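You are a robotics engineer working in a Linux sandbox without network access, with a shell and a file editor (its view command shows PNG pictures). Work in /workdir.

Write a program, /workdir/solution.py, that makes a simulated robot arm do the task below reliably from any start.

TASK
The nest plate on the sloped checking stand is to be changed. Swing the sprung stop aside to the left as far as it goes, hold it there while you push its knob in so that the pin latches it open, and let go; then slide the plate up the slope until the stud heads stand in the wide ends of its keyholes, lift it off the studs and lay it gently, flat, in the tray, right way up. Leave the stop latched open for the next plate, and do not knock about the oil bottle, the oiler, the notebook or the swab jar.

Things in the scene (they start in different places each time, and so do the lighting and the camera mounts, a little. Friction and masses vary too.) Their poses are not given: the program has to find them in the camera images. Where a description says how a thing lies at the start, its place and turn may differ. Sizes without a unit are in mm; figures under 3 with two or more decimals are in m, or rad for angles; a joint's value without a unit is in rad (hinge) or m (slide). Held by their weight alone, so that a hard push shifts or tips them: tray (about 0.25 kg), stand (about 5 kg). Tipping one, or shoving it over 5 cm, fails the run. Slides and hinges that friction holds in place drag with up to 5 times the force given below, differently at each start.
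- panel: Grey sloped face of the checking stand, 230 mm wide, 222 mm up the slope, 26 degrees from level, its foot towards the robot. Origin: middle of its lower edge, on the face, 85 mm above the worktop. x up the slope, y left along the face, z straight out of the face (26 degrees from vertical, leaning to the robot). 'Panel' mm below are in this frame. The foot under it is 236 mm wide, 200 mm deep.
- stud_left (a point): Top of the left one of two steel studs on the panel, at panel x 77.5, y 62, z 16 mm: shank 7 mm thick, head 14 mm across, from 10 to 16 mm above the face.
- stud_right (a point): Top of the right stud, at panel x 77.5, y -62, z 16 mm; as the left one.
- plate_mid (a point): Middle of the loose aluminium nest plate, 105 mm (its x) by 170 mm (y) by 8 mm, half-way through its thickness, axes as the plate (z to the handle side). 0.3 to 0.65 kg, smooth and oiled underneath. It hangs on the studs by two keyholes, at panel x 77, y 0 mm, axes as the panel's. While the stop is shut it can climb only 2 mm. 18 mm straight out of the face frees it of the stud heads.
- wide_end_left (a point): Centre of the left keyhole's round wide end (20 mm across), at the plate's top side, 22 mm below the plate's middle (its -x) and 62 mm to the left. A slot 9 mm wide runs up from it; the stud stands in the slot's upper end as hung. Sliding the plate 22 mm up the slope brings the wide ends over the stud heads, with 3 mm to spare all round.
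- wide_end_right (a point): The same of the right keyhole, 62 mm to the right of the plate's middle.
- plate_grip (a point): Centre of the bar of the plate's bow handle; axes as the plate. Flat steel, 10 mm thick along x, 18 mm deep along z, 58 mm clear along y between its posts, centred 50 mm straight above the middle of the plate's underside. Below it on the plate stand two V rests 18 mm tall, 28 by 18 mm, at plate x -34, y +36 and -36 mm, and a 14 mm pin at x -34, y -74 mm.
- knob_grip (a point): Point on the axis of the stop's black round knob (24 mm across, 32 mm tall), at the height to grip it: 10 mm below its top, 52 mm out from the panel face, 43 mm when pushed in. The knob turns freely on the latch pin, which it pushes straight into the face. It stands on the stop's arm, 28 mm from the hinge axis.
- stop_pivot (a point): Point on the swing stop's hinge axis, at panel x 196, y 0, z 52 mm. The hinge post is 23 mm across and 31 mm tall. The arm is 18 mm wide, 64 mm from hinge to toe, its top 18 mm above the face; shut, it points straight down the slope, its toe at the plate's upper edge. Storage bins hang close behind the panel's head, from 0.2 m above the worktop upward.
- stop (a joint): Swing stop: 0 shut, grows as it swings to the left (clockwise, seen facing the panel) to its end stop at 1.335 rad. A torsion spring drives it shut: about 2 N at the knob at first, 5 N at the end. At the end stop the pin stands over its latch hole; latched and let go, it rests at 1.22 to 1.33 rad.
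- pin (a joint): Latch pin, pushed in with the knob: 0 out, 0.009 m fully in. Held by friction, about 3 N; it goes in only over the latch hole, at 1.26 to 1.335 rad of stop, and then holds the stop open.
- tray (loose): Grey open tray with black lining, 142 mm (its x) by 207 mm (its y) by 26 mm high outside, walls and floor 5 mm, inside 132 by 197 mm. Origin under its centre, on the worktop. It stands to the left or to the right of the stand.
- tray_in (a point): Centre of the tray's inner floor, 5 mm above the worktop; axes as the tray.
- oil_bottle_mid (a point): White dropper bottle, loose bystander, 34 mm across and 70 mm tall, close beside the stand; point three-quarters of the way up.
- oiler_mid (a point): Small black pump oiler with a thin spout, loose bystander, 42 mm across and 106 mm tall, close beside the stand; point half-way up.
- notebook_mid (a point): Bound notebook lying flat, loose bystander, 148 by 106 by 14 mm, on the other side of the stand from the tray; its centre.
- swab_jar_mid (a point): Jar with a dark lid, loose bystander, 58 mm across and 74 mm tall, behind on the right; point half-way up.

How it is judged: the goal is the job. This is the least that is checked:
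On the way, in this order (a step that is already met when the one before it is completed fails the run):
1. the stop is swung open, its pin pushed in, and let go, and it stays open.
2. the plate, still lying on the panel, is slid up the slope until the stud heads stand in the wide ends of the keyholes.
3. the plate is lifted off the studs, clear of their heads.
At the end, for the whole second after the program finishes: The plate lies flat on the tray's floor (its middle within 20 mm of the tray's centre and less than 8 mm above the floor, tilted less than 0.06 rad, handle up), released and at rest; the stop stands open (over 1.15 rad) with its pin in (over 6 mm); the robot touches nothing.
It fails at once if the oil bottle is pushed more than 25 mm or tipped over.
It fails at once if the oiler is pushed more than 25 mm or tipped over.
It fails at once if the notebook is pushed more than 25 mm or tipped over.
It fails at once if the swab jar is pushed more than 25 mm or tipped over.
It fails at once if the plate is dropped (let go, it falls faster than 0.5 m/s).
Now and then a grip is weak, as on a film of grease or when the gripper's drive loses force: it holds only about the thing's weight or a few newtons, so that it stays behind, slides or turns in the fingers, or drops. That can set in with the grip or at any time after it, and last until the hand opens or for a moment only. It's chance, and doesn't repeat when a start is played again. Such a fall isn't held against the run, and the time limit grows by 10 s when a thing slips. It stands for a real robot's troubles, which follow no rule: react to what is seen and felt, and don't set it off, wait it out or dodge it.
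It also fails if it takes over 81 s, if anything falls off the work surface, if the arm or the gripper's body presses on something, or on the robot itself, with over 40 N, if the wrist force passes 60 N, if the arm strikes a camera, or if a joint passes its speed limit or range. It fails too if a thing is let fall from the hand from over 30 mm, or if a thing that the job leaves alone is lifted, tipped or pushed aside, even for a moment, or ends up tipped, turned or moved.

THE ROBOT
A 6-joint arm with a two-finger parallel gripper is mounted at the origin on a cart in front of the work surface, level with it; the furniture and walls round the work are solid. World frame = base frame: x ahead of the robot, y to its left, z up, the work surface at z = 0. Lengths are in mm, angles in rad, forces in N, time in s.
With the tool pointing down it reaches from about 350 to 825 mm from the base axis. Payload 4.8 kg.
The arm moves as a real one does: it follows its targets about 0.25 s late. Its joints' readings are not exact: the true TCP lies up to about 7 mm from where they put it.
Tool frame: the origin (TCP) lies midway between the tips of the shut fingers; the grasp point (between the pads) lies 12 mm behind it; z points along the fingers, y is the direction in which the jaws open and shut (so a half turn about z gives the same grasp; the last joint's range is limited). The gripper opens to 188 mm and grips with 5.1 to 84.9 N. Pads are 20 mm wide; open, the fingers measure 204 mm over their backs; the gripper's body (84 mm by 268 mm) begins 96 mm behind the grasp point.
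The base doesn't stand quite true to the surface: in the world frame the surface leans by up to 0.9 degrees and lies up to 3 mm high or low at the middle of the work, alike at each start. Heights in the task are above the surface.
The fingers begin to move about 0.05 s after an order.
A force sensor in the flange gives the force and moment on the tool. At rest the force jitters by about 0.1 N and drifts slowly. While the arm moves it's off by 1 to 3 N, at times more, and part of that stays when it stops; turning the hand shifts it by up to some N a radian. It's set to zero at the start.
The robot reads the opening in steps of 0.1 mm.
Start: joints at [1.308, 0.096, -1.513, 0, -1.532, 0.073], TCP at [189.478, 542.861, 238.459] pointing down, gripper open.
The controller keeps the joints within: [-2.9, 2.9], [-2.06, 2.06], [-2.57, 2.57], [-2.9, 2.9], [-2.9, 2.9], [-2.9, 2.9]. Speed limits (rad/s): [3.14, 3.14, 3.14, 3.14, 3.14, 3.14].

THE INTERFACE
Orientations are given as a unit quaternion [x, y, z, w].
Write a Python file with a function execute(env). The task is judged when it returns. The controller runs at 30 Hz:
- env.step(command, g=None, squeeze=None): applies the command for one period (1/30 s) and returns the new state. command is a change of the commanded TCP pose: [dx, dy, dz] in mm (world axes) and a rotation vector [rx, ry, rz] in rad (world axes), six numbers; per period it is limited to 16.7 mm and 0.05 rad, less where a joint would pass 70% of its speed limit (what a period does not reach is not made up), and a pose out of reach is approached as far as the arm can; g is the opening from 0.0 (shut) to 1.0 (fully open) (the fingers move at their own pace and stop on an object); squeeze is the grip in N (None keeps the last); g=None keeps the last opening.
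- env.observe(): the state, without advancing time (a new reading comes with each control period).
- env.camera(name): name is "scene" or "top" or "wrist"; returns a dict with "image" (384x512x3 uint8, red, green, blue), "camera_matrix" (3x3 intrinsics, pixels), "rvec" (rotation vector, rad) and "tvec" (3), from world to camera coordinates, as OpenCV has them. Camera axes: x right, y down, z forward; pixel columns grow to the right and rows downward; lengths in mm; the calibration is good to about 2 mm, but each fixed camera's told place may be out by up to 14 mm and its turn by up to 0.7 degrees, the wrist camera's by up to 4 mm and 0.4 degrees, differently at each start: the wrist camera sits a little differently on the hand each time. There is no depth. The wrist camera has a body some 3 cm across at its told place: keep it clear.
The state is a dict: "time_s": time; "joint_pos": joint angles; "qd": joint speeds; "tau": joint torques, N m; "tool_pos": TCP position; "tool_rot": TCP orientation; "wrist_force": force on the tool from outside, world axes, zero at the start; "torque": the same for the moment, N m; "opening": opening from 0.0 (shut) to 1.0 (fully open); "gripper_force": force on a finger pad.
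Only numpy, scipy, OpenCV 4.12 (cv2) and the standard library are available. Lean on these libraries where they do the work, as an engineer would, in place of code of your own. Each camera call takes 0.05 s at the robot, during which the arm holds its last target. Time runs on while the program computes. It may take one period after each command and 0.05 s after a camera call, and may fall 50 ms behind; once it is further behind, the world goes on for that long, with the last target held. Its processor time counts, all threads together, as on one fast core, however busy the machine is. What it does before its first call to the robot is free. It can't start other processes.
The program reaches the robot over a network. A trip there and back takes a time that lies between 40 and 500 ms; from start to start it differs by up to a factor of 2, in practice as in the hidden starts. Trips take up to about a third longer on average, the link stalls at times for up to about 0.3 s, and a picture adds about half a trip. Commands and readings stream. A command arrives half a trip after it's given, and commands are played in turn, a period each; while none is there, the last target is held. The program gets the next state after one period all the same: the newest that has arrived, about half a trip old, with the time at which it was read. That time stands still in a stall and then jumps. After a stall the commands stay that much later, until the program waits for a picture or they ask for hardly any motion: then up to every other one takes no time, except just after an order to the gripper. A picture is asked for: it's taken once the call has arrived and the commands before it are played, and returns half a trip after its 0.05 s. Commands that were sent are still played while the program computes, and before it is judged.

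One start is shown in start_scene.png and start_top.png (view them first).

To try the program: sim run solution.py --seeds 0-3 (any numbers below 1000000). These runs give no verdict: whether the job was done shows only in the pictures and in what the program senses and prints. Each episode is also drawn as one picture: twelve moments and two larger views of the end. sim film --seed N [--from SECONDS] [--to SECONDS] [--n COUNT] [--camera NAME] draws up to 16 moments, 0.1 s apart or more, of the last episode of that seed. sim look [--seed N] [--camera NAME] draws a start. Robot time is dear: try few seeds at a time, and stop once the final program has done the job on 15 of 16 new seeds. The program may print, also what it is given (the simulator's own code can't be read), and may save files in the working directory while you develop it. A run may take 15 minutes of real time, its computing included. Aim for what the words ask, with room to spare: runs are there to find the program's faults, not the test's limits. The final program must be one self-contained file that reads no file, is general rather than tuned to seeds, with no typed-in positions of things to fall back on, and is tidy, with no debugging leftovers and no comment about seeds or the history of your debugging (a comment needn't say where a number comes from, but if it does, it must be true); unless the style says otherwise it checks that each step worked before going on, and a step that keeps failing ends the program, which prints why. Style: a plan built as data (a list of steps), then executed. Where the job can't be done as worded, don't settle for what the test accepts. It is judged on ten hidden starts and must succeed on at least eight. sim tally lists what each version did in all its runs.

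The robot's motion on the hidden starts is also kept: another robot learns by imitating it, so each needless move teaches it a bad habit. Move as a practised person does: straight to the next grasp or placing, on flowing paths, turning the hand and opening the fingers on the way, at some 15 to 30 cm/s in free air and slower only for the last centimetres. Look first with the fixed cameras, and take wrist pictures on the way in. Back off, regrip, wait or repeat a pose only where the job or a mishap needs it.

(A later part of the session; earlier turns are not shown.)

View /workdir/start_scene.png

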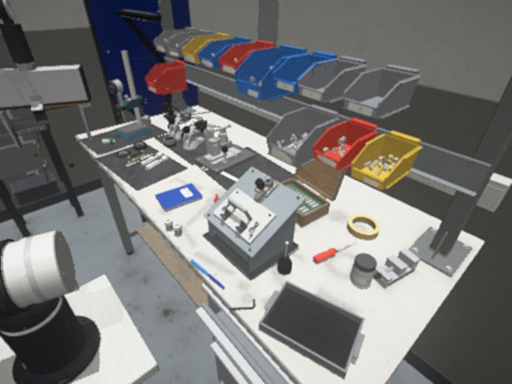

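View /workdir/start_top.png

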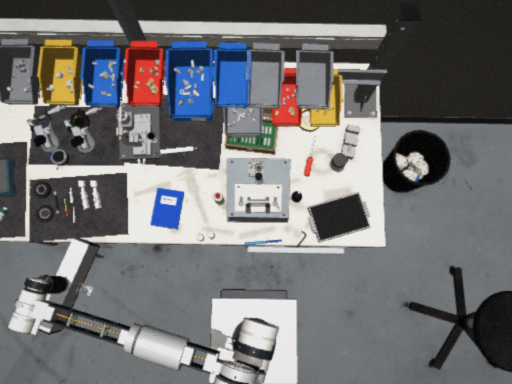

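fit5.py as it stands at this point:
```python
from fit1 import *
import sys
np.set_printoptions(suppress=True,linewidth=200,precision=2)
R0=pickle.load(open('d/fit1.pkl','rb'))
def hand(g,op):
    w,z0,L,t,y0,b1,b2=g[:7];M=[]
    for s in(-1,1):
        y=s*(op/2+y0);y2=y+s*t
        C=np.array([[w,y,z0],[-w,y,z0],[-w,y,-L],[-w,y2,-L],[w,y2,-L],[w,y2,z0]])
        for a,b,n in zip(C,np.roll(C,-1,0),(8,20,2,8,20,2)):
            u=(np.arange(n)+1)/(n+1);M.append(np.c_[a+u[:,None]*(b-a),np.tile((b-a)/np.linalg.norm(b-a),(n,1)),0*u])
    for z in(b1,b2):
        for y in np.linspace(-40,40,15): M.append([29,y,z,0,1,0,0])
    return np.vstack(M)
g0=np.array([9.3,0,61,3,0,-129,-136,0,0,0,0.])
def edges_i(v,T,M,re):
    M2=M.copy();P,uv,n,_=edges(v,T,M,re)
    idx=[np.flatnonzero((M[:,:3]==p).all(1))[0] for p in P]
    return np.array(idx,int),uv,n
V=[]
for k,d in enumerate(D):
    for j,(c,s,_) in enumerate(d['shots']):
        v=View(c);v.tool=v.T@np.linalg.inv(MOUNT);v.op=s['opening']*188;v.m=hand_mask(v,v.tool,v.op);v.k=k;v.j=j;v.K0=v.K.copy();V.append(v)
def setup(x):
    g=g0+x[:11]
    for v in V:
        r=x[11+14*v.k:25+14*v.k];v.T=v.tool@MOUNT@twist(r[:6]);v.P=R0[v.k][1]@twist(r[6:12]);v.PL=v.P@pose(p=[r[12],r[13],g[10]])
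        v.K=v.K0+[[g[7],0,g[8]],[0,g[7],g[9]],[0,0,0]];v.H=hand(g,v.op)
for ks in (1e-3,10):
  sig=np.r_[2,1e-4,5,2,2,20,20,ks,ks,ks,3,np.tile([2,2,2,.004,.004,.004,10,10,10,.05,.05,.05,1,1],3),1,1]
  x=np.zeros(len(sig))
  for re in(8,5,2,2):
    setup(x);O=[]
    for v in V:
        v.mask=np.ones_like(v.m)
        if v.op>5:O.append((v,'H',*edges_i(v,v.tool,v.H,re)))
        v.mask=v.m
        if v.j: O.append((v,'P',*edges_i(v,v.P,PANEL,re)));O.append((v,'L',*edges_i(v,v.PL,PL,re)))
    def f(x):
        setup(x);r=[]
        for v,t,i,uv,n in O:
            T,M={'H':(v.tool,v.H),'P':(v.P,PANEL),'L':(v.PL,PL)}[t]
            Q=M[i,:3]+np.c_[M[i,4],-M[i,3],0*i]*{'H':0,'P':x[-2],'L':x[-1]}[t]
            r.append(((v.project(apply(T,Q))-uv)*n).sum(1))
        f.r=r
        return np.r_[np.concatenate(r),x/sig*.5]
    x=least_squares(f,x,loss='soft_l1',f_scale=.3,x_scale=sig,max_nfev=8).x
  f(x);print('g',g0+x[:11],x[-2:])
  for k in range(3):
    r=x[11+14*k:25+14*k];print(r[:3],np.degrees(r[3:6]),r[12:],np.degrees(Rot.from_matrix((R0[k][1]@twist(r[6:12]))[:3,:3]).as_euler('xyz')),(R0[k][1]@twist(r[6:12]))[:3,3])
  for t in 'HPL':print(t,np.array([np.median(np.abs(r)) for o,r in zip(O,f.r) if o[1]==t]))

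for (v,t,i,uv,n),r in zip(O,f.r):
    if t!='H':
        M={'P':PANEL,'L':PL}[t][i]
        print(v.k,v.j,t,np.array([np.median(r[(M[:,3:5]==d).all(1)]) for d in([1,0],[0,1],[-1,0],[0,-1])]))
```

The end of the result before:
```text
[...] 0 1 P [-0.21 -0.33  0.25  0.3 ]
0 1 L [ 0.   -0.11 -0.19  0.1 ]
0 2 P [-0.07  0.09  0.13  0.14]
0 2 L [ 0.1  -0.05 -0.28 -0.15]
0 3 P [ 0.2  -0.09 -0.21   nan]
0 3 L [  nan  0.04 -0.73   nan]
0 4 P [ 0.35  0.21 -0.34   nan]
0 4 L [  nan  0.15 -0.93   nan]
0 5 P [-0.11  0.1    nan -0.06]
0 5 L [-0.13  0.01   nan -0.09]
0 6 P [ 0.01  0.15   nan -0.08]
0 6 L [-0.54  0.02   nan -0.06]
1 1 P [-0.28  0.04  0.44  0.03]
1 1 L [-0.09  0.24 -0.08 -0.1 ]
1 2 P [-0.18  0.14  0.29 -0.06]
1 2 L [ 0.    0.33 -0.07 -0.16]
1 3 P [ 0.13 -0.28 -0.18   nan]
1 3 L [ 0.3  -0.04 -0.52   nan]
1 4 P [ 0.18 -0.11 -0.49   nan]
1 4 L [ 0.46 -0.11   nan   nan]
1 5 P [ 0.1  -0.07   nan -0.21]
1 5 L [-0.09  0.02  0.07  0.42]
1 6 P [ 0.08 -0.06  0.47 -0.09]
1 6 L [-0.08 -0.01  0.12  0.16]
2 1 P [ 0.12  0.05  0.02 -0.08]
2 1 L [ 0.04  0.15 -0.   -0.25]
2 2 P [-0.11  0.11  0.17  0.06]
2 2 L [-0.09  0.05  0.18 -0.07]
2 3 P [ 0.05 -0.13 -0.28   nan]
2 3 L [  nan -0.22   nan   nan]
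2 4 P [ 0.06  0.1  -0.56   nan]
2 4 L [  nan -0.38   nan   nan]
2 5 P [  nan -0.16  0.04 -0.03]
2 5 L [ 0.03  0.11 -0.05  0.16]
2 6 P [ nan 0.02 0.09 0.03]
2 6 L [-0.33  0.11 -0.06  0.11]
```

```bash
cd /workdir; python3 - <<'E'
s=open('fit5.py').read()
s=s.replace("(1e-3,10)","(1e-3,)");s=s[:s.index("for (v,t,i,uv,n),r in zip(O,f.r):\n    if t!='H'")]
s+='''
def blob(v,p,re=4):
    g=cv2.GaussianBlur(v.grey,(0,0),1.5);u=np.round(p).astype(int)
    if not(8<u[0]<500 and 8<u[1]<300) or not v.m[u[1],u[0]]: return None
    w=g[u[1]-re:u[1]+re+1,u[0]-re:u[0]+re+1];j,i=np.unravel_index(w.argmin(),w.shape)
    if min(i,j)==0 or max(i,j)==2*re:return None
    sub=lambda a,b,c:.5*(a-c)/(a-2*b+c)
    return u-re+[i+sub(*w[j,i-1:i+2]),j+sub(*w[j-1:j+2,i])]
for name,X in dict(studL=[77.5,62,18],studR=[77.5,-62,18],hinge=[196,0,33],sTL=[210,98,3],sTR=[210,-98,3],sBL=[12,100,3],sBR=[12,-100,3],pL=[119,72,12],pR=[119,-72,12],b1=[209,32,8],b2=[164,32,8]).items():
    X=np.array(X,float)
    for re in (6,3):
        ob=[(v,blob(v,v.project(apply(v.P,X)),re)) for v in V if v.j];ob=[o for o in ob if o[1] is not None]
        if len(ob)<3:break
        r=least_squares(lambda X:np.concatenate([v.project(apply(v.P,X))-b for v,b in ob]),X,loss='cauchy',f_scale=.5);X=r.x
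    print(name,X,len(ob),np.median(np.abs(r.fun)))
'''
open('fit6.py','w').write(s)
E
OMP_NUM_THREADS=1 python3 fit6.py 2>/dev/null
```

```text
g [   9.28   -0.     60.47    3.02   -0.16 -127.21 -134.21    0.     -0.     -0.      1.88] [-0.29 -0.05]
[-1.21 -0.69  4.8 ] [-0.16  0.21  0.17] [0.2  0.24] [  0.36 -25.08   5.68] [440.54  15.86  83.67]
[ 2.12 -0.92  2.13] [0.04 0.06 0.32] [0.18 0.16] [  0.66 -25.29   3.44] [443.5  -34.02  83.57]
[-1.13 -2.11  0.49] [-0.05 -0.04 -0.06] [ 0.22 -0.14] [  0.63 -25.49  12.19] [454.81  -3.12  83.86]
H [0.3  0.23 0.21 0.25 0.16 0.21 0.36 0.17 0.16 0.17 0.12 0.21 0.38 0.18 0.22 0.18 0.18 0.28]
P [0.31 0.18 0.15 0.29 0.24 0.17 0.24 0.25 0.24 0.28 0.25 0.24 0.18 0.19 0.26 0.33 0.2  0.22]
L [0.12 0.09 0.04 0.1  0.07 0.15 0.16 0.22 0.12 0.34 0.11 0.07 0.23 0.17 0.27 0.36 0.09 0.12]
studL [77.37 61.78 18.78] 9 0.12915362381298223
studR [ 77.28 -61.79  17.81] 10 0.07697118475262954
hinge [195.39  -0.02  33.27] 18 0.23036002717677206
sTL [209.26  95.54   5.06] 16 0.2013949328574185
sTR [209.31 -95.66   5.24] 14 0.2280846914411967
sBL [ 12. 100.   3.] 1 0.2280846914411967
sBR [  12. -100.    3.] 2 0.2280846914411967
pL [119.03  71.56  12.82] 11 0.16131049788310747
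pR [119.04 -71.68  12.77] 13 0.19680318546996034
b1 [207.3   31.84  11.61] 18 0.17462962729186415
b2 [165.49  31.84  11.38] 16 0.18701994642857755
```

```bash
cd /workdir; cat > solution.py <<'E'
"""Latch the swing stop open, unhook the nest plate from its studs and lay it in the tray.

Lengths are in mm, angles in rad, forces in N. Poses are 4x4 matrices. The plate's frame has
its origin in the middle of its underside; all other frames are those of the task.
"""
from collections import namedtuple

import cv2
import numpy as np
from scipy.interpolate import BSpline
from scipy.optimize import least_squares
from scipy.spatial.transform import Rotation

RATE = 30.0
FULL_OPENING = 188.0

SLOPE = np.radians(26)
PANEL_HEIGHT = 85.0
HINGE_X = 196.0
KNOB_ARM = 28.0
KNOB_WIDTH = 24.0
STOP_END = 1.335
PIN_TRAVEL = 9.0
PLATE_HUNG_X = 77.0
PLATE_FREE_X = 99.5
BAR_WIDTH = 10.0
TRAY_FLOOR = 5.0

KNOB_TIP_Z = 45.0   # fingertips over the panel: they stay above the hinge post with the pin in
BAR_TIP_Z = 28.0    # fingertips over the plate's underside: the pads cover the whole bar
KNOB_SQUEEZE = 40.0
BAR_SQUEEZE = 50.0
JAW_GAP = 46.0


class StepFailed(Exception):
    """A step's check did not pass; the message says why."""


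# ---------------------------------------------------------------- poses

def pose(position=(0, 0, 0), rotvec=(0, 0, 0)):
    T = np.eye(4)
    T[:3, :3] = cv2.Rodrigues(np.array(rotvec, float))[0]
    T[:3, 3] = position
    return T


def turn(angle):
    return pose(rotvec=(0, 0, angle))


def rotvec_of(T):
    return Rotation.from_matrix(T[:3, :3]).as_rotvec()


def apply(T, points):
    return np.asarray(points, float) @ T[:3, :3].T + T[:3, 3]


def shifted(T, offset):
    return pose(offset) @ T


inv = np.linalg.inv
POINT_DOWN = pose(rotvec=(np.pi, 0, 0))
PANEL_ON_WORKTOP = pose((0, 0, PANEL_HEIGHT), (0, -SLOPE, 0))


def knob_xy(angle):
    return np.array([HINGE_X - KNOB_ARM * np.cos(angle), KNOB_ARM * np.sin(angle)])


# ---------------------------------------------------------------- models

def rectangle(x0, x1, y0, y1, z):
    return np.array([[x0, y0, z], [x1, y0, z], [x1, y1, z], [x0, y1, z]], float)


def circle(x, y, z, radius, n=24):
    a = np.arange(n) * 2 * np.pi / n
    return np.c_[x + radius * np.cos(a), y + radius * np.sin(a), np.full(n, z)]


def edge(a, b, spacing, polarity=0):
    """Samples along a-b, as rows of point, direction, polarity (+1: brighter on the left)."""
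    a, b = np.array(a, float), np.array(b, float)
    length = np.linalg.norm(b - a)
    n = max(1, int(length / spacing))
    t = (np.arange(n)[:, None] + 0.5) / n
    return np.c_[a + t * (b - a), np.tile((b - a) / length, (n, 1)), np.full(n, polarity)]


def outline(corners, spacing, polarity=0):
    return np.vstack([edge(a, b, spacing, polarity) for a, b in zip(corners, np.roll(corners, -1, 0))])


def hand_edges(gap):
    """Outlines of the two pads and of the black band on the gripper's body, in the tool frame."""
    parts = [edge((29, -40, z), (29, 40, z), 5) for z in (-127.2, -134.2)]
    for side in (-1, 1):
        face, back = side * (gap / 2 - 0.16), side * (gap / 2 + 2.86)
        parts.append(outline(np.array([[9.3, face, 0], [-9.3, face, 0], [-9.3, face, -60.5],
                                       [-9.3, back, -60.5], [9.3, back, -60.5], [9.3, back, 0]]), 2.5))
    return np.vstack(parts)


PLATE_TOP = rectangle(-52.5, 52.5, -85, 85, 8)
PLATE_EDGES = outline(PLATE_TOP, 4, 1)
PANEL_EDGES = outline(rectangle(0.25, 221.75, -114.75, 114.75, -2), 5)   # the rim is rounded off

# Flat-shaded faces (corners, grey level), painted in order, for the search in the top picture.
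PLATE_FACES = [(PLATE_TOP, 225), (rectangle(-48, -20, 27, 45, 26), 70), (rectangle(-48, -20, -45, -27, 26), 70)]
STAND_FACES = [(apply(PANEL_ON_WORKTOP, corners), grey) for corners, grey in (
    [(rectangle(0, 222, -115, 115, 0), 150), (circle(*knob_xy(0), 55, 13), 20)]
    + [(corners + (PLATE_HUNG_X, 0, 0), grey) for corners, grey in PLATE_FACES])]
TRAY_FACES = [(rectangle(-85, 85, -118, 118, 26), 200), (rectangle(-71, 71, -103.5, 103.5, 26), 120),
              (rectangle(-66, 66, -98.5, 98.5, 26), 25)]


# ---------------------------------------------------------------- vision

class View:
    """One picture, with the pose of its camera and a mask of the pixels worth reading."""

    def __init__(self, shot):
        self.rgb = shot["image"].astype(np.float32)
        self.grey = self.rgb.mean(2)
        self.K = np.array(shot["camera_matrix"], float)
        self.camera = inv(pose(np.ravel(shot["tvec"]), np.ravel(shot["rvec"])))
        self.mask = np.zeros(self.grey.shape, np.uint8)
        self.mask[3:-3, 3:-3] = 1
        self.tool = None

    def project(self, points):
        q = (points - self.camera[:3, 3]) @ self.camera[:3, :3] @ self.K.T
        return q[..., :2] / q[..., 2:]

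    def hide(self, T, points):
        cv2.fillConvexPoly(self.mask, cv2.convexHull(self.project(apply(T, points)).round().astype(np.int32)), 0)

    def hide_hand(self, gap):
        self.hide(self.tool, [(x, y, -110) for x in (-80, 29) for y in (-134, 134)])
        for side in (-1, 1):
            self.hide(self.tool, [(x, side * (gap / 2 + y), z) for x in (-14, 14)
                                  for y, z in ((-3, 3), (11, 3), (-3, -110), (25, -110))])

    def sample(self, image, pixels):
        pixels = pixels.astype(np.float32)
        return cv2.remap(image, pixels[..., 0], pixels[..., 1], cv2.INTER_CUBIC, borderMode=cv2.BORDER_REPLICATE)

    def find_edges(self, T, edges, reach):
        """Search across each edge sample. Returns points, pixels, normals and the number in view."""
        points = apply(T, edges[:, :3])
        pixels = self.project(points)
        column, row = np.clip(pixels.round().astype(int), 0, np.array(self.mask.shape[::-1]) - 1).T
        seen = self.mask[row, column] > 0
        edges, points, pixels = edges[seen], points[seen], pixels[seen]
        if not len(edges):
            return edges[:, :3], pixels, pixels, 0
        along = self.project(points + edges[:, 3:6] @ T[:3, :3].T) - pixels
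        along /= np.linalg.norm(along, axis=1, keepdims=True)
        across = np.c_[along[:, 1], -along[:, 0]]
        s = np.arange(-reach - 1, reach + 1.01, 0.5)
        profile = sum(self.sample(self.rgb, (pixels + k * along)[:, None] + s[:, None] * across[:, None])
                      for k in (-1, 0, 1)) / 3
        change = profile[:, 2:] - profile[:, :-2]
        strength = np.where(edges[:, 6:] == 0, np.sqrt((change ** 2).mean(2)), change.mean(2) * edges[:, 6:])
        before, here, after, s = strength[:, :-2], strength[:, 1:-1], strength[:, 2:], s[2:-2]
        score = np.minimum(here, 25) * ((here >= after) & (here > before)) * np.exp(-0.5 * (s / reach) ** 2)
        best = np.arange(len(edges)), score.argmax(1)
        bend = np.minimum(before[best] - 2 * here[best] + after[best], -1e-6)
        offset = s[best[1]] + 0.25 * (before[best] - after[best]) / bend
        found = score[best] > 4
        return edges[found, :3], (pixels + offset[:, None] * across)[found], across[found], len(edges)


def align(layout, spread, reaches):
    """Fit parameters, expected within `spread` of zero, so that model edges lie on the pictures' edges.

    layout(x) lists (view, pose, edges). Returns x and the share of the edges in view that fit.
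    """
    spread = np.array(spread, float)
    x = np.zeros(len(spread))
    for reach in reaches:
        matches = [view.find_edges(T, edges, reach) for view, T, edges in layout(x)]

        def misfit(x):
            return np.concatenate([((view.project(apply(T, points)) - pixels) * across).sum(1)
                                   for (view, T, _), (points, pixels, across, _) in zip(layout(x), matches)]
                                  + [0.5 * x / spread])

        result = least_squares(misfit, x, loss="cauchy", f_scale=max(reach / 5, 0.5), x_scale=spread, max_nfev=8)
        x = result.x
    in_view = sum(match[3] for match in matches)
    return x, np.sum(np.abs(result.fun[:-len(x)]) < 1) / max(in_view, 20)


def locate(view, guess, edges, spread, reaches):
    """Refine the pose of a rigid thing; `spread` is in the thing's own axes."""
    x, share = align(lambda x: [(view, guess @ pose(x[:3], x[3:]), edges)], spread, reaches)
    return guess @ pose(x[:3], x[3:]), share


def search(view, faces, level, yaws, cell=4.0):
    """Best match of a thing standing on the worktop anywhere in reach. Returns its pose and the score."""
    xs, ys = np.arange(250, 850, cell), np.arange(-700, 700, cell)
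    grid = np.stack(np.meshgrid(xs, ys, [level], indexing="ij"), -1)[:, :, 0]
    plan = view.sample(view.grey, view.project(grid))
    eye, middle = view.camera[:3, 3], np.array([xs.mean(), ys.mean(), 0])
    best_score, best_pose = -1.0, None
    for yaw in yaws:
        rays = [apply(pose(middle, (0, 0, yaw)), corners) - eye for corners, _ in faces]
        shapes = [(eye + r * (level - eye[2]) / r[:, 2:] - middle)[:, :2] / cell for r in rays]
        low = np.floor(np.vstack(shapes).min(0))
        template = np.zeros((np.ceil(np.vstack(shapes).max(0)) - low + 1).astype(int), np.float32)
        for shape, (_, grey) in zip(shapes, faces):
            cv2.fillPoly(template, [np.round((shape - low)[:, ::-1] * 16).astype(np.int32)], grey, shift=4)
        scores = cv2.matchTemplate(plan, template, cv2.TM_CCOEFF_NORMED, mask=(template > 0).astype(np.float32))
        _, score, _, (j, i) = cv2.minMaxLoc(np.nan_to_num(scores, posinf=0, neginf=0))
        if score > best_score:
            best_score, best_pose = score, pose((xs[i] - low[0] * cell, ys[j] - low[1] * cell, 0), (0, 0, yaw))
    return best_pose, best_score


class WristCamera:
    """The wrist camera, its mounting corrected by the look of the gripper in its own pictures."""

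    def __init__(self, arm):
        self.arm = arm
        view = View(arm.env.camera("wrist"))
        self.told_mount = inv(arm.tool) @ view.camera
        self.mount = self.told_mount
        self.hand_views = []
        self.keep_hand(view)

    def keep_hand(self, view):
        view.camera = np.eye(4)
        self.hand_views.append((view, hand_edges(self.arm.gap)))

    def calibrate(self):
        def layout(x):
            tool = inv(self.told_mount @ pose(x[:3], x[3:]))
            return [(view, tool, edges) for view, edges in self.hand_views]

        x, share = align(layout, [2, 2, 2, 0.003, 0.003, 0.003], (12, 8, 4, 2))
        print("mount", x.round(4), share)
        if share < 0.5:
            raise StepFailed("the fingers were not recognised in the wrist picture")
        self.mount = self.told_mount @ pose(x[:3], x[3:])

    def look(self, calibrate=False):
        shot = self.arm.env.camera("wrist")
        self.arm.state = self.arm.env.observe()
        if calibrate:
            self.keep_hand(View(shot))
            self.calibrate()
        view = View(shot)
        view.tool = view.camera @ inv(self.told_mount)
        view.camera = view.tool @ self.mount
        view.hide_hand(self.arm.gap)
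        return view


# ---------------------------------------------------------------- motion

def timed(poses_at, speed, gentle=(0, 0), slow=40.0):
    """One pose per control period along poses_at(0..1), from rest to rest.

    The first and last `gentle` mm are travelled at the `slow` speed.
    """
    acceleration, turn_speed = 700.0, 1.3
    u = np.linspace(0, 1, 200)
    positions, rotations = poses_at(u)
    travel = np.linalg.norm(np.diff(positions, axis=0), axis=1)
    effort = np.hypot(travel, (rotations[1:] * rotations[:-1].inv()).magnitude() * speed / turn_speed) + 1e-6
    done = np.cumsum(effort) - effort / 2
    left = effort.sum() - done
    limit = np.minimum(speed, np.sqrt(2 * acceleration * np.minimum(done, left)))
    for distance, zone in zip((done, left), gentle):
        if zone:
            limit = np.minimum(limit, np.sqrt(slow ** 2 + 2 * acceleration * np.maximum(distance - zone, 0)))
    times = np.r_[0, np.cumsum(effort / limit)]
    ticks = np.linspace(0, times[-1], int(np.ceil(times[-1] * RATE)) + 1)[1:]
    positions, rotations = poses_at(np.interp(ticks, times, u))
    return [pose(p, r) for p, r in zip(positions, rotations.as_rotvec())]


class Arm:
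    """Streams poses to the controller and keeps the newest readings."""

    def __init__(self, env):
        self.env = env
        self.state = env.observe()
        self.target = self.tool
        self.order = {}
        self.forces = []

    @property
    def tool(self):
        return pose(self.state["tool_pos"], Rotation.from_quat(self.state["tool_rot"]).as_rotvec())

    @property
    def gap(self):
        return self.state["opening"] * FULL_OPENING

    def force(self, periods=3):
        return np.mean(self.forces[-periods:], axis=0)

    def jaws(self, gap, squeeze=None):
        self.order = {"g": gap / FULL_OPENING, "squeeze": squeeze}

    def send(self, T):
        command = np.r_[T[:3, 3] - self.target[:3, 3], rotvec_of(T @ inv(self.target))]
        self.state = self.env.step(command, **self.order)
        self.target = T
        self.forces.append(np.array(self.state["wrist_force"]))

    def wait(self, done, timeout):
        """Hold the pose until done() is true; returns whether it became so."""
        for _ in range(int(timeout * RATE)):
            self.send(self.target)
            if done():
                return True
        return False

    def follow(self, poses, watch=None):
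        for T in poses:
            self.send(T)
            if watch:
                watch()

    def move(self, goal, via=(), speed=260.0, gentle=(0, 0), slow=40.0, turning=(0, 1), watch=None):
        """Travel to `goal` on a smooth curve that cuts the corners at the `via` points.

        The hand turns over the part of the way given by `turning`.
        """
        points = np.array([self.target[:3, 3], *via, goal[:3, 3]])
        degree = min(2, len(points) - 1)
        curve = BSpline(np.r_[[0] * degree, np.linspace(0, 1, len(points) - degree + 1), [1] * degree], points, degree)
        knots = np.linspace(0, 1, 200)
        length = np.r_[0, np.cumsum(np.linalg.norm(np.diff(curve(knots), axis=0), axis=1) + 1e-9)]
        start, swing = Rotation.from_matrix(self.target[:3, :3]), rotvec_of(goal @ inv(self.target))

        def poses_at(u):
            w = np.clip((u - turning[0]) / (turning[1] - turning[0]), 0, 1)
            return (curve(np.interp(u * length[-1], length, knots)),
                    Rotation.from_rotvec(np.outer(w * w * (3 - 2 * w), swing)) * start)

        self.follow(timed(poses_at, speed, gentle, slow), watch)

    def grip(self, width, squeeze, what):
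        self.jaws(0, squeeze)
        self.wait(lambda: self.state["gripper_force"] > 0.7 * squeeze or self.gap < 2, 1.0)
        if abs(self.gap - width) > 3:
            raise StepFailed(f"the jaws closed to {self.gap:.1f} mm, not on {what}")

    def release(self, width):
        self.jaws(JAW_GAP)
        if not self.wait(lambda: self.gap > width + 4, 1.5):
            raise StepFailed("the jaws did not open")
E
cp solution.py core.py
cat > exp1.py <<'E'

def execute(env):
    arm=Arm(env);cam=WristCamera(arm);arm.send(arm.target)
    top=View(env.camera('top'))
    st,a=search(top,STAND_FACES,130,np.radians(np.arange(-28,29,4)));tr,b=search(top,TRAY_FACES,26,np.radians(np.arange(-42,43,6)))
    arm.wait(lambda:False,.3);print(arm.tool[:3,3]);arm.target=arm.tool
    P=st@PANEL_ON_WORKTOP
    arm.jaws(JAW_GAP)
    arm.move(P@pose((120,0,155))@POINT_DOWN,via=[apply(P,(90,0,200))])
    v=cam.look(True)
    ALL=np.vstack([PANEL_EDGES,outline(PLATE_TOP+(77,0,0),4,1)])
    P1,q=locate(v,P,ALL,[30,30,30,.02,.02,.1],(25,25,12,6,3,2));print(q)
    tr=shifted(tr,apply(P1,(110,0,0))-apply(P,(110,0,0)));P=P1
    K=lambda a,z:P@pose((*knob_xy(a),z))@POINT_DOWN
    arm.move(K(0,45),via=[K(0,100)[:3,3]],gentle=(0,15),slow=60,turning=(0,.7))
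    arm.wait(lambda:False,.3)
    env.mark('grip');arm.grip(24,40,'knob');arm.wait(lambda:False,.3)
    env.mark('swing');arm.follow([K(a,45) for a in np.r_[np.linspace(0,1.25,36),np.linspace(1.25,1.38,30)]]);arm.wait(lambda:False,.6)
    env.mark('back');arm.follow([K(1.345,45)]*10)
    env.mark('push');arm.follow([K(1.345,z) for z in np.r_[np.linspace(45,37.5,20),np.linspace(37.5,34.8,25)]]);arm.wait(lambda:False,.6)
    env.mark('rel');cam.look();arm.release(24);cam.look()
    side=np.sign((inv(P)@tr)[1,3]);G=pose((0,0,BAR_TIP_Z))@turn(side*np.pi/2)@POINT_DOWN
    env.mark('move');arm.move(P@pose((80,0,70))@G,via=[K(1.33,100)[:3,3],apply(P,(110,0,115))],turning=(.15,1))
    v=cam.look();P2,q=locate(v,P,ALL,[3,3,3,.01,.01,.01],(6,3,2));print(q,(inv(P)@P2)[:3,3],rotvec_of(inv(P)@P2));P=P2
    arm.move(P@pose((77.5,0,0))@G,gentle=(0,15),slow=60,turning=(0,.7));arm.wait(lambda:False,.3)
    env.mark('grip2');arm.grip(10,50,'bar');arm.wait(lambda:False,.3)
    env.mark('slide');arm.move(P@pose((99.5,0,0))@G,speed=40);arm.wait(lambda:False,.3);cam.look()
    env.mark('lift')
    F=tr@pose((0,0,5))@G
    arm.move(tr@pose((0,-50*side,165))@G,via=[apply(P,(99.5,0,28+50)),apply(P,(90,side*60,28+70))],gentle=(18,0),turning=(.25,1))
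    cam.look()
    arm.move(tr@pose((0,0,15))@G,via=[apply(tr,(0,0,170))],gentle=(0,15),slow=60);arm.wait(lambda:False,.3);cam.look()
    env.mark('down');f0=arm.force()
    for i in range(150):
        arm.send(shifted(arm.target,(0,0,-5/30)))
        if arm.force()[2]-f0[2]>8:break
    arm.wait(lambda:False,.5);env.mark('rel2');arm.release(10);cam.look()
    arm.move(shifted(arm.target,(0,0,80)));cam.look()
E
cat > wrap.py <<'E'

import pickle as _pk, time as _tm
_execute=execute
class _Env:
    def __init__(s,e): s.e=e;s.log=[];s.shots=[];s.marks=[]
    def mark(s,n): s.marks.append((n,len(s.log)))
    def step(s,c,**k):
        r=s.e.step(c,**k);s.log.append((np.array(c),k,r));return r
    def observe(s): return s.e.observe()
    def camera(s,n):
        c=s.e.camera(n);s.shots.append((n,c,s.e.observe(),len(s.log)));return c
def execute(env):
    e=_Env(env);s0=env.observe()
    try:_execute(e)
    finally:
        n=f'd/r_{int(_tm.time()*1000)}.pkl';_pk.dump(dict(log=e.log,shots=e.shots,marks=e.marks,s0=s0),open(n,'wb'));print(n)
E
cat core.py exp1.py wrap.py > dev.py; sim run dev.py --seeds 1-2
```

```text
seed 1: stopped at 20.47 s: the force at the wrist passed 60 N (20.47 s, 0.28 s of it while the program computed)
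  peaks (forces smoothed over 0.04 s; joint_speed as a share of its limit): {'wrist_N': 62.73, 'joint_speed': 0.37}
  printed:
    [186.2559601  545.36083517 235.41132043]
    mount [ 2.0440e+00  2.4515e+00 -3.0000e-01  1.7200e-02  9.0000e-04  3.3000e-03] 0.79375
    0.9541984732824428
    0.96 [ 5.6212679  -0.46223699 -3.00071079] [-0.02780032  0.01526213 -0.02013562]
    d/r_1799213840650.pkl
seed 2: stopped at 20.99 s: the force at the wrist passed 60 N (20.99 s, 0.21 s of it while the program computed)
  peaks (forces smoothed over 0.04 s; joint_speed as a share of its limit): {'wrist_N': 60.55, 'joint_speed': 0.51}
  printed:
    [186.26569274 545.3663298  235.41807443]
    mount [-1.3792e+00  1.3895e+00 -1.5449e+00  1.5500e-02  6.0000e-04 -2.1000e-03] 0.775
    0.9875518672199171
    0.964824120603015 [-0.15588946  3.34461996  0.64900373] [ 0.01476018  0.01201213 -0.00861588]
    d/r_1799213845005.pkl
seed 1 drawn, picture: /workdir/pics/film_9_1.png
seed 2 drawn, picture: /workdir/pics/film_9_2.png
2 run
```

```bash
cd /workdir; cat > ana.py <<'E'
import pickle,sys,glob,numpy as np,cv2
from core import *
np.set_printoptions(suppress=True,linewidth=200,precision=2)
def load(f): return pickle.load(open(f,'rb'))
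def runs(): return sorted(glob.glob('d/r_*'))
def table(d,a,b,every=2,R=None):
    L=d['log'];cum=np.cumsum([c[:3] for c,_,_ in L],0);mk={i:n for n,i in d['marks']}
    if R is None: R=Rotation.from_quat(L[a][2]['tool_rot']).as_matrix()
    for i in range(a,min(b,len(L))):
        s=L[i][2]
        if i in mk: print('--',mk[i])
        if (i-a)%every==0: print(i,round(s['time_s'],2),(cum[i]-cum[a])@R,(s['tool_pos']-L[a][2]['tool_pos'])@R,(s['wrist_force']-L[a][2]['wrist_force'])@R,round(s['opening']*188,1),round(s['gripper_force'],1))
def mosaic(ds,out='m.png',cols=4):
    im=[c['image'][...,::-1] for d in ds for n,c,_,_ in d['shots'][2:]]
    im+= [im[0]*0]*(-len(im)%cols)
    cv2.imwrite(out,np.vstack([np.hstack(im[i:i+cols]) for i in range(0,len(im),cols)]))
E
python3 -c "
from ana import *
ds=[load(f) for f in runs()];d=ds[1];print(d['marks']);m=dict(d['marks'])
table(d,0,30,2,np.eye(3));table(d,m['grip']-1,m['move'],3);table(d,m['grip2']-1,m['lift']+30,3);table(d,m.get('down',len(d['log'])-30),9999,3);mosaic(ds)"
```

View /workdir/m.png

```text
[('grip', 137), ('swing', 157), ('back', 241), ('push', 251), ('rel', 314), ('move', 322), ('grip2', 408), ('slide', 429), ('lift', 456)]
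0 0.22 [0. 0. 0.] [0. 0. 0.] [0. 0. 0.] 188.0 0.0
2 0.69 [0. 0. 0.] [-0.02  0.02  0.03] [ 0.39  0.28 -0.31] 188.0 0.0
4 0.77 [0. 0. 0.] [-0.02  0.03  0.03] [ 0.1  -0.3  -0.31] 188.0 0.0
6 0.83 [0. 0. 0.] [-0.01  0.03  0.03] [ 0.26 -0.45 -0.04] 188.0 0.0
8 0.9 [0. 0. 0.] [-0.04  0.02  0.02] [-0.08  0.31  0.24] 188.0 0.0
10 0.96 [ 0.69 -1.39  0.17] [-0.02  0.02  0.02] [ 0.34 -0.26  0.26] 188.0 0.0
12 1.02 [ 2.55 -5.13  0.64] [-0.01  0.02  0.03] [0.19 0.04 0.23] 188.0 0.0
14 1.1 [  5.81 -11.7    1.46] [-0.02  0.03  0.02] [ 0.36 -0.13  0.18] 188.0 0.0
16 1.16 [ 10.44 -21.01   2.61] [-0.    0.02  0.02] [ 0.21 -0.31  0.39] 185.3 0.0
18 1.23 [ 16.4  -32.97   4.09] [-0.02  0.03  0.03] [-0.36  0.34  0.19] 171.2 0.0
20 1.29 [ 23.61 -47.42   5.87] [ 0.86 -0.44  1.15] [ 0.06  0.73 -0.5 ] 157.9 0.0
22 1.36 [ 31.11 -62.4    7.71] [ 3.17 -3.47  3.28] [-0.53  0.26 -0.48] 142.0 0.0
24 1.43 [ 38.57 -77.25   9.51] [ 6.53 -9.77  4.28] [ 0.1  -0.3  -1.21] 126.0 0.0
26 1.5 [ 45.98 -91.96  11.29] [ 11.66 -19.5    5.6 ] [ 0.09  0.18 -0.89] 107.8 0.0
28 1.56 [  53.34 -106.52   13.03] [ 16.62 -28.84   6.95] [-0.26  1.48 -1.1 ] 93.7 0.0
136 5.47 [0. 0. 0.] [0. 0. 0.] [0. 0. 0.] 46.0 0.0
-- grip
139 5.58 [0. 0. 0.] [ 0.86 -0.19  2.78] [-0.54 -1.33 -1.2 ] 46.0 0.0
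142 5.67 [0. 0. 0.] [ 1.23 -0.28  3.85] [-0.1  -0.13 -0.39] 46.0 0.0
145 5.78 [0. 0. 0.] [ 1.45 -0.33  4.55] [ 0.08  0.13 -0.95] 31.1 0.0
148 5.88 [0. 0. 0.] [ 2.21 -4.3   4.61] [-1.9   0.1  -7.48] 22.5 40.0
151 5.96 [0. 0. 0.] [ 1.99 -3.    4.63] [-0.95 -1.93 -7.78] 22.5 40.0
154 6.08 [0. 0. 0.] [ 2.03 -3.16  4.65] [-0.71 -1.58 -8.49] 22.5 40.0
-- swing
157 6.17 [0. 0. 0.] [ 2.03 -3.15  4.65] [-0.81 -1.77 -8.09] 22.5 40.0
160 6.28 [ 0.15 -2.99 -0.01] [ 2.05 -3.16  4.63] [-0.9  -1.9  -8.08] 22.5 40.0
163 6.37 [ 0.62 -5.96 -0.03] [ 2.03 -3.16  4.65] [-0.6  -1.74 -8.16] 22.5 40.0
166 6.47 [ 1.41 -8.85 -0.04] [ 2.04 -3.15  4.64] [-1.07 -1.74 -8.03] 22.5 40.0
169 6.57 [  2.5  -11.64  -0.05] [ 2.03 -3.17  4.69] [ -1.13  -1.55 -10.35] 22.5 40.0
172 6.67 [  3.88 -14.31  -0.06] [ 2.04 -3.34  4.76] [ -1.28  -0.34 -11.14] 22.5 40.0
175 6.78 [  5.54 -16.8   -0.07] [ 2.1  -3.69  4.77] [ -1.2    1.93 -10.24] 22.5 40.0
178 6.88 [  7.45 -19.11  -0.07] [ 2.29 -5.19  4.83] [ -1.99   2.58 -12.52] 22.5 40.0
181 6.97 [  9.6  -21.2   -0.08] [ 2.61 -7.64  5.01] [ -3.64   2.88 -12.18] 22.5 40.0
184 7.08 [ 11.97 -23.04  -0.08] [  3.08 -10.23   5.21] [ -3.76   2.93 -11.76] 22.5 40.0
187 7.17 [ 14.51 -24.63  -0.08] [  3.48 -12.6    6.09] [ -2.15   2.45 -11.9 ] 22.5 40.0
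190 7.28 [ 17.21 -25.93  -0.08] [  4.78 -14.88   6.36] [ -5.     3.12 -15.1 ] 22.5 40.0
193 7.38 [ 19.09 -26.63  -0.08] [  6.29 -17.04   6.54] [ -7.82   0.91 -16.8 ] 22.5 39.9
196 7.47 [ 19.44 -26.75  -0.08] [  7.84 -19.19   6.67] [ -9.8    0.98 -18.51] 22.5 39.9
199 7.58 [ 19.8  -26.86  -0.08] [  9.82 -21.42   6.8 ] [-10.22  -0.28 -19.91] 22.5 39.9
202 7.67 [ 20.16 -26.97  -0.08] [ 11.29 -22.92   6.86] [-10.89  -1.04 -19.66] 22.5 39.9
205 7.78 [ 20.53 -27.07  -0.08] [ 13.24 -24.84   6.9 ] [-10.7   -1.5  -19.51] 22.5 39.9
208 7.88 [ 20.89 -27.17  -0.08] [ 14.34 -25.75   6.88] [ -9.61  -0.6  -18.78] 22.5 39.9
211 7.97 [ 21.25 -27.26  -0.08] [ 15.12 -26.32   6.88] [ -8.83  -0.54 -18.99] 22.5 39.9
214 8.07 [ 21.62 -27.35  -0.08] [ 15.64 -26.66   6.91] [ -8.61  -1.52 -19.63] 22.5 39.9
217 8.18 [ 21.99 -27.44  -0.08] [ 16.11 -26.94   6.92] [ -9.15  -1.23 -19.06] 22.5 39.9
220 8.28 [ 22.36 -27.51  -0.08] [ 16.58 -27.18   6.94] [ -9.25  -1.4  -19.03] 22.5 39.9
223 8.38 [ 22.6  -27.56  -0.07] [ 17.   -27.36   6.95] [ -9.34  -1.92 -18.65] 22.5 39.9
226 8.47 [ 22.6  -27.56  -0.07] [ 17.43 -27.6    6.96] [ -8.22  -1.63 -18.35] 22.5 39.9
229 8.57 [ 22.6  -27.56  -0.07] [ 17.87 -27.8    6.98] [ -8.99  -1.89 -17.78] 22.5 39.9
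232 8.68 [ 22.6  -27.56  -0.07] [ 18.19 -27.96   7.01] [ -8.56  -2.14 -18.32] 22.5 39.9
235 8.78 [ 22.6  -27.56  -0.07] [ 18.35 -28.06   7.03] [ -8.72  -1.71 -18.13] 22.5 39.9
238 8.88 [ 22.6  -27.56  -0.07] [ 18.44 -28.09   7.04] [ -8.62  -1.67 -17.77] 22.5 39.9
-- back
241 8.97 [ 21.64 -27.36  -0.08] [ 18.48 -28.1    7.03] [ -8.45  -1.47 -18.02] 22.5 39.9
244 9.07 [ 21.64 -27.36  -0.08] [ 18.52 -28.14   7.04] [ -8.83  -1.93 -18.26] 22.5 39.9
247 9.18 [ 21.64 -27.36  -0.08] [ 18.52 -28.13   7.03] [ -8.72  -1.71 -17.79] 22.5 39.9
250 9.28 [ 21.64 -27.36  -0.08] [ 18.52 -28.14   7.04] [ -8.38  -1.56 -17.65] 22.5 39.9
-- push
253 9.38 [ 21.64 -27.36   0.71] [ 18.52 -28.13   7.03] [ -8.87  -1.67 -17.75] 22.5 39.9
256 9.47 [ 21.64 -27.37   1.9 ] [ 18.52 -28.13   7.04] [ -8.69  -1.7  -17.82] 22.5 39.9
259 9.57 [ 21.64 -27.37   3.08] [ 18.51 -28.13   7.05] [ -8.9   -1.63 -17.9 ] 22.5 39.9
262 9.62 [ 21.63 -27.38   4.27] [ 18.51 -28.12   7.04] [ -8.78  -1.79 -17.76] 22.5 39.9
265 9.78 [ 21.63 -27.39   5.45] [ 18.52 -28.13   7.07] [ -8.97  -1.86 -18.84] 22.5 39.9
268 9.88 [ 21.63 -27.39   6.63] [ 18.53 -28.12   7.26] [ -9.09  -2.   -21.74] 22.5 39.9
271 9.98 [ 21.62 -27.4    7.42] [ 18.56 -28.08   7.45] [ -9.07  -2.52 -25.53] 22.5 40.0
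274 10.07 [ 21.62 -27.4    7.76] [ 18.6  -28.06   7.64] [ -9.35  -2.82 -29.12] 22.5 40.0
277 10.18 [ 21.62 -27.4    8.1 ] [ 18.84 -28.     7.92] [-10.21  -3.   -33.37] 22.5 40.0
280 10.28 [ 21.62 -27.4    8.44] [ 19.62 -27.89   8.37] [ -8.41  -3.5  -30.33] 22.5 40.0
283 10.38 [ 21.62 -27.4    8.77] [ 21.15 -27.6    9.29] [ -6.08  -3.76 -30.58] 22.5 40.0
286 10.47 [ 21.62 -27.4    9.11] [ 21.37 -27.58   9.38] [ -7.22  -3.03 -30.87] 22.5 40.0
289 10.56 [ 21.62 -27.41   9.45] [ 21.45 -27.58   9.39] [ -7.2   -3.34 -31.87] 22.5 40.0
292 10.68 [ 21.62 -27.41   9.79] [ 21.54 -27.59   9.41] [ -7.34  -3.47 -31.94] 22.5 40.0
295 10.78 [ 21.62 -27.41  10.12] [ 21.62 -27.57   9.41] [ -7.86  -3.8  -32.44] 22.5 40.0
298 10.88 [ 21.62 -27.41  10.12] [ 21.67 -27.58   9.43] [ -8.77  -3.32 -32.58] 22.5 39.9
301 10.97 [ 21.62 -27.41  10.12] [ 21.73 -27.56   9.42] [ -8.89  -3.7  -32.76] 22.5 39.9
304 11.07 [ 21.62 -27.41  10.12] [ 21.8  -27.56   9.43] [ -8.78  -3.36 -32.82] 22.5 39.9
307 11.18 [ 21.62 -27.41  10.12] [ 21.85 -27.57   9.44] [ -9.2   -3.38 -33.09] 22.5 39.9
310 11.27 [ 21.62 -27.41  10.12] [ 21.87 -27.57   9.44] [ -9.11  -3.24 -33.28] 22.5 39.9
313 11.38 [ 21.62 -27.41  10.12] [ 21.88 -27.57   9.47] [ -9.27  -3.46 -33.56] 22.5 39.9
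-- rel
316 11.75 [ 21.62 -27.41  10.12] [ 21.9  -27.57   9.48] [ -9.25  -3.43 -33.81] 22.5 39.9
319 11.84 [ 21.62 -27.41  10.12] [ 22.1  -27.67   9.55] [-12.85  -0.74  -9.78] 22.8 1.6
407 15.3 [0. 0. 0.] [0. 0. 0.] [0. 0. 0.] 46.1 0.0
-- grip2
410 15.4 [0. 0. 0.] [0.45 0.1  2.7 ] [-0.75  0.81 -1.05] 46.1 0.0
413 15.49 [0. 0. 0.] [0.74 0.18 3.94] [-0.08  0.54 -1.84] 46.1 0.0
416 15.59 [0. 0. 0.] [0.91 0.21 4.63] [-0.01 -0.12 -1.49] 31.1 0.0
419 15.69 [0. 0. 0.] [ 0.72 -1.05  5.3 ] [ 0.32 -3.12 -5.59] 9.7 50.3
422 15.8 [0. 0. 0.] [ 0.56 -0.98  5.29] [-0.48 -3.58 -4.2 ] 9.5 50.0
425 15.89 [0. 0. 0.] [ 0.56 -0.98  5.3 ] [-0.15 -3.96 -5.25] 9.5 50.0
428 15.98 [0. 0. 0.] [ 0.56 -0.97  5.3 ] [ 0.07 -3.81 -5.48] 9.5 50.0
-- slide
431 16.1 [0.01 3.05 0.01] [ 0.55 -0.97  5.3 ] [ 0.08 -3.96 -5.94] 9.5 50.0
434 16.19 [0.03 7.02 0.03] [ 0.56 -0.97  5.3 ] [ 0.16 -3.72 -5.95] 9.5 50.0
437 16.28 [ 0.05 11.    0.05] [ 0.56 -0.99  5.33] [ 0.63 -4.67 -9.72] 9.5 50.0
440 16.38 [ 0.07 14.98  0.06] [ 0.55 -1.    5.41] [  3.57 -10.89 -26.01] 9.5 50.0
443 16.49 [ 0.08 18.95  0.08] [0.28 0.07 5.88] [  2.27 -10.42 -21.32] 9.5 50.0
446 16.59 [ 0.1 22.   0.1] [-0.09  1.91  6.75] [  3.11 -12.18 -19.27] 9.5 50.0
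449 16.69 [ 0.1 22.   0.1] [-0.37  4.08  7.79] [  0.55 -12.79 -13.74] 9.5 50.0
452 16.79 [ 0.1 22.   0.1] [-0.55  6.35  8.85] [ -0.2  -13.47  -9.46] 9.5 50.0
455 16.79 [ 0.1 22.   0.1] [-0.55  6.35  8.85] [ -0.2  -13.47  -9.46] 9.5 50.0
-- lift
458 17.28 [ 0.14 22.01 -3.65] [-0.62 10.49 10.29] [ -0.04 -14.62  -6.62] 9.5 50.0
461 17.39 [ 0.29 22.   -7.6 ] [-0.62 10.58 10.31] [  0.17 -14.42  -6.49] 9.5 50.0
464 17.49 [  0.55  21.98 -11.54] [-0.61 10.67 10.19] [ -0.66 -12.91  -3.91] 9.5 50.0
467 17.57 [  0.94  21.93 -15.48] [-0.55 10.86  9.9 ] [-0.99 -9.94 -0.12] 9.5 50.0
470 17.68 [  1.55  21.85 -19.93] [ 0.64 10.96  8.72] [-2.07 -6.19 14.32] 9.5 50.2
473 17.77 [  3.71  21.54 -29.78] [1.05 9.59 7.92] [-4.61 -5.26 33.26] 9.5 50.0
476 17.88 [ 10.63  20.48 -45.1 ] [2.62 5.09 5.38] [ -2.56 -12.55  33.56] 9.5 50.2
479 17.99 [ 28.67  17.6  -59.41] [3.9  1.77 1.92] [ -2.85 -16.25  42.27] 9.5 50.5
482 18.08 [ 54.08  17.87 -61.12] [ 5.5   1.88 -5.49] [ -3.04 -18.61  46.76] 9.7 50.7
485 18.19 [ 79.14  20.72 -58.74] [ 10.09   8.33 -21.55] [ -6.72 -12.94  45.3 ] 10.6 50.2
526 19.95 [0. 0. 0.] [0. 0. 0.] [0. 0. 0.] 10.7 53.7
529 20.05 [10.16 -0.23  8.42] [ 2.53  1.07 -0.09] [-4.33  0.8  -1.37] 11.2 55.7
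532 20.15 [21.81 -0.56 24.47] [4.61 1.02 0.32] [-5.11 -0.21 -3.16] 10.8 53.0
535 20.26 [31.48 -0.93 47.51] [7.6  1.21 1.26] [ -8.46  -1.12 -12.44] 10.1 50.7
538 20.35 [37.44 -1.26 72.15] [10.95  2.5   2.72] [-13.3   -2.37 -26.32] 10.0 50.9
541 20.46 [40.81 -1.55 96.62] [19.89  3.2  11.25] [-12.9   -5.06 -34.81] 10.7 53.5
544 20.55 [ 42.23  -1.76 115.64] [33.73  6.95 21.53] [ -7.63   0.41 -51.11] 10.5 50.1
547 20.65 [ 42.72  -1.89 128.04] [49.42 16.89 31.59] [  0.5   11.74 -63.82] 10.0 50.1
550 20.75 [ 42.86  -1.96 134.68] [63.72 22.61 46.86] [  3.34  11.28 -64.49] 10.6 50.2
553 20.86 [ 42.92  -2.02 140.53] [74.17 23.26 70.49] [ 15.02  10.23 -76.54] 10.9 50.1
```

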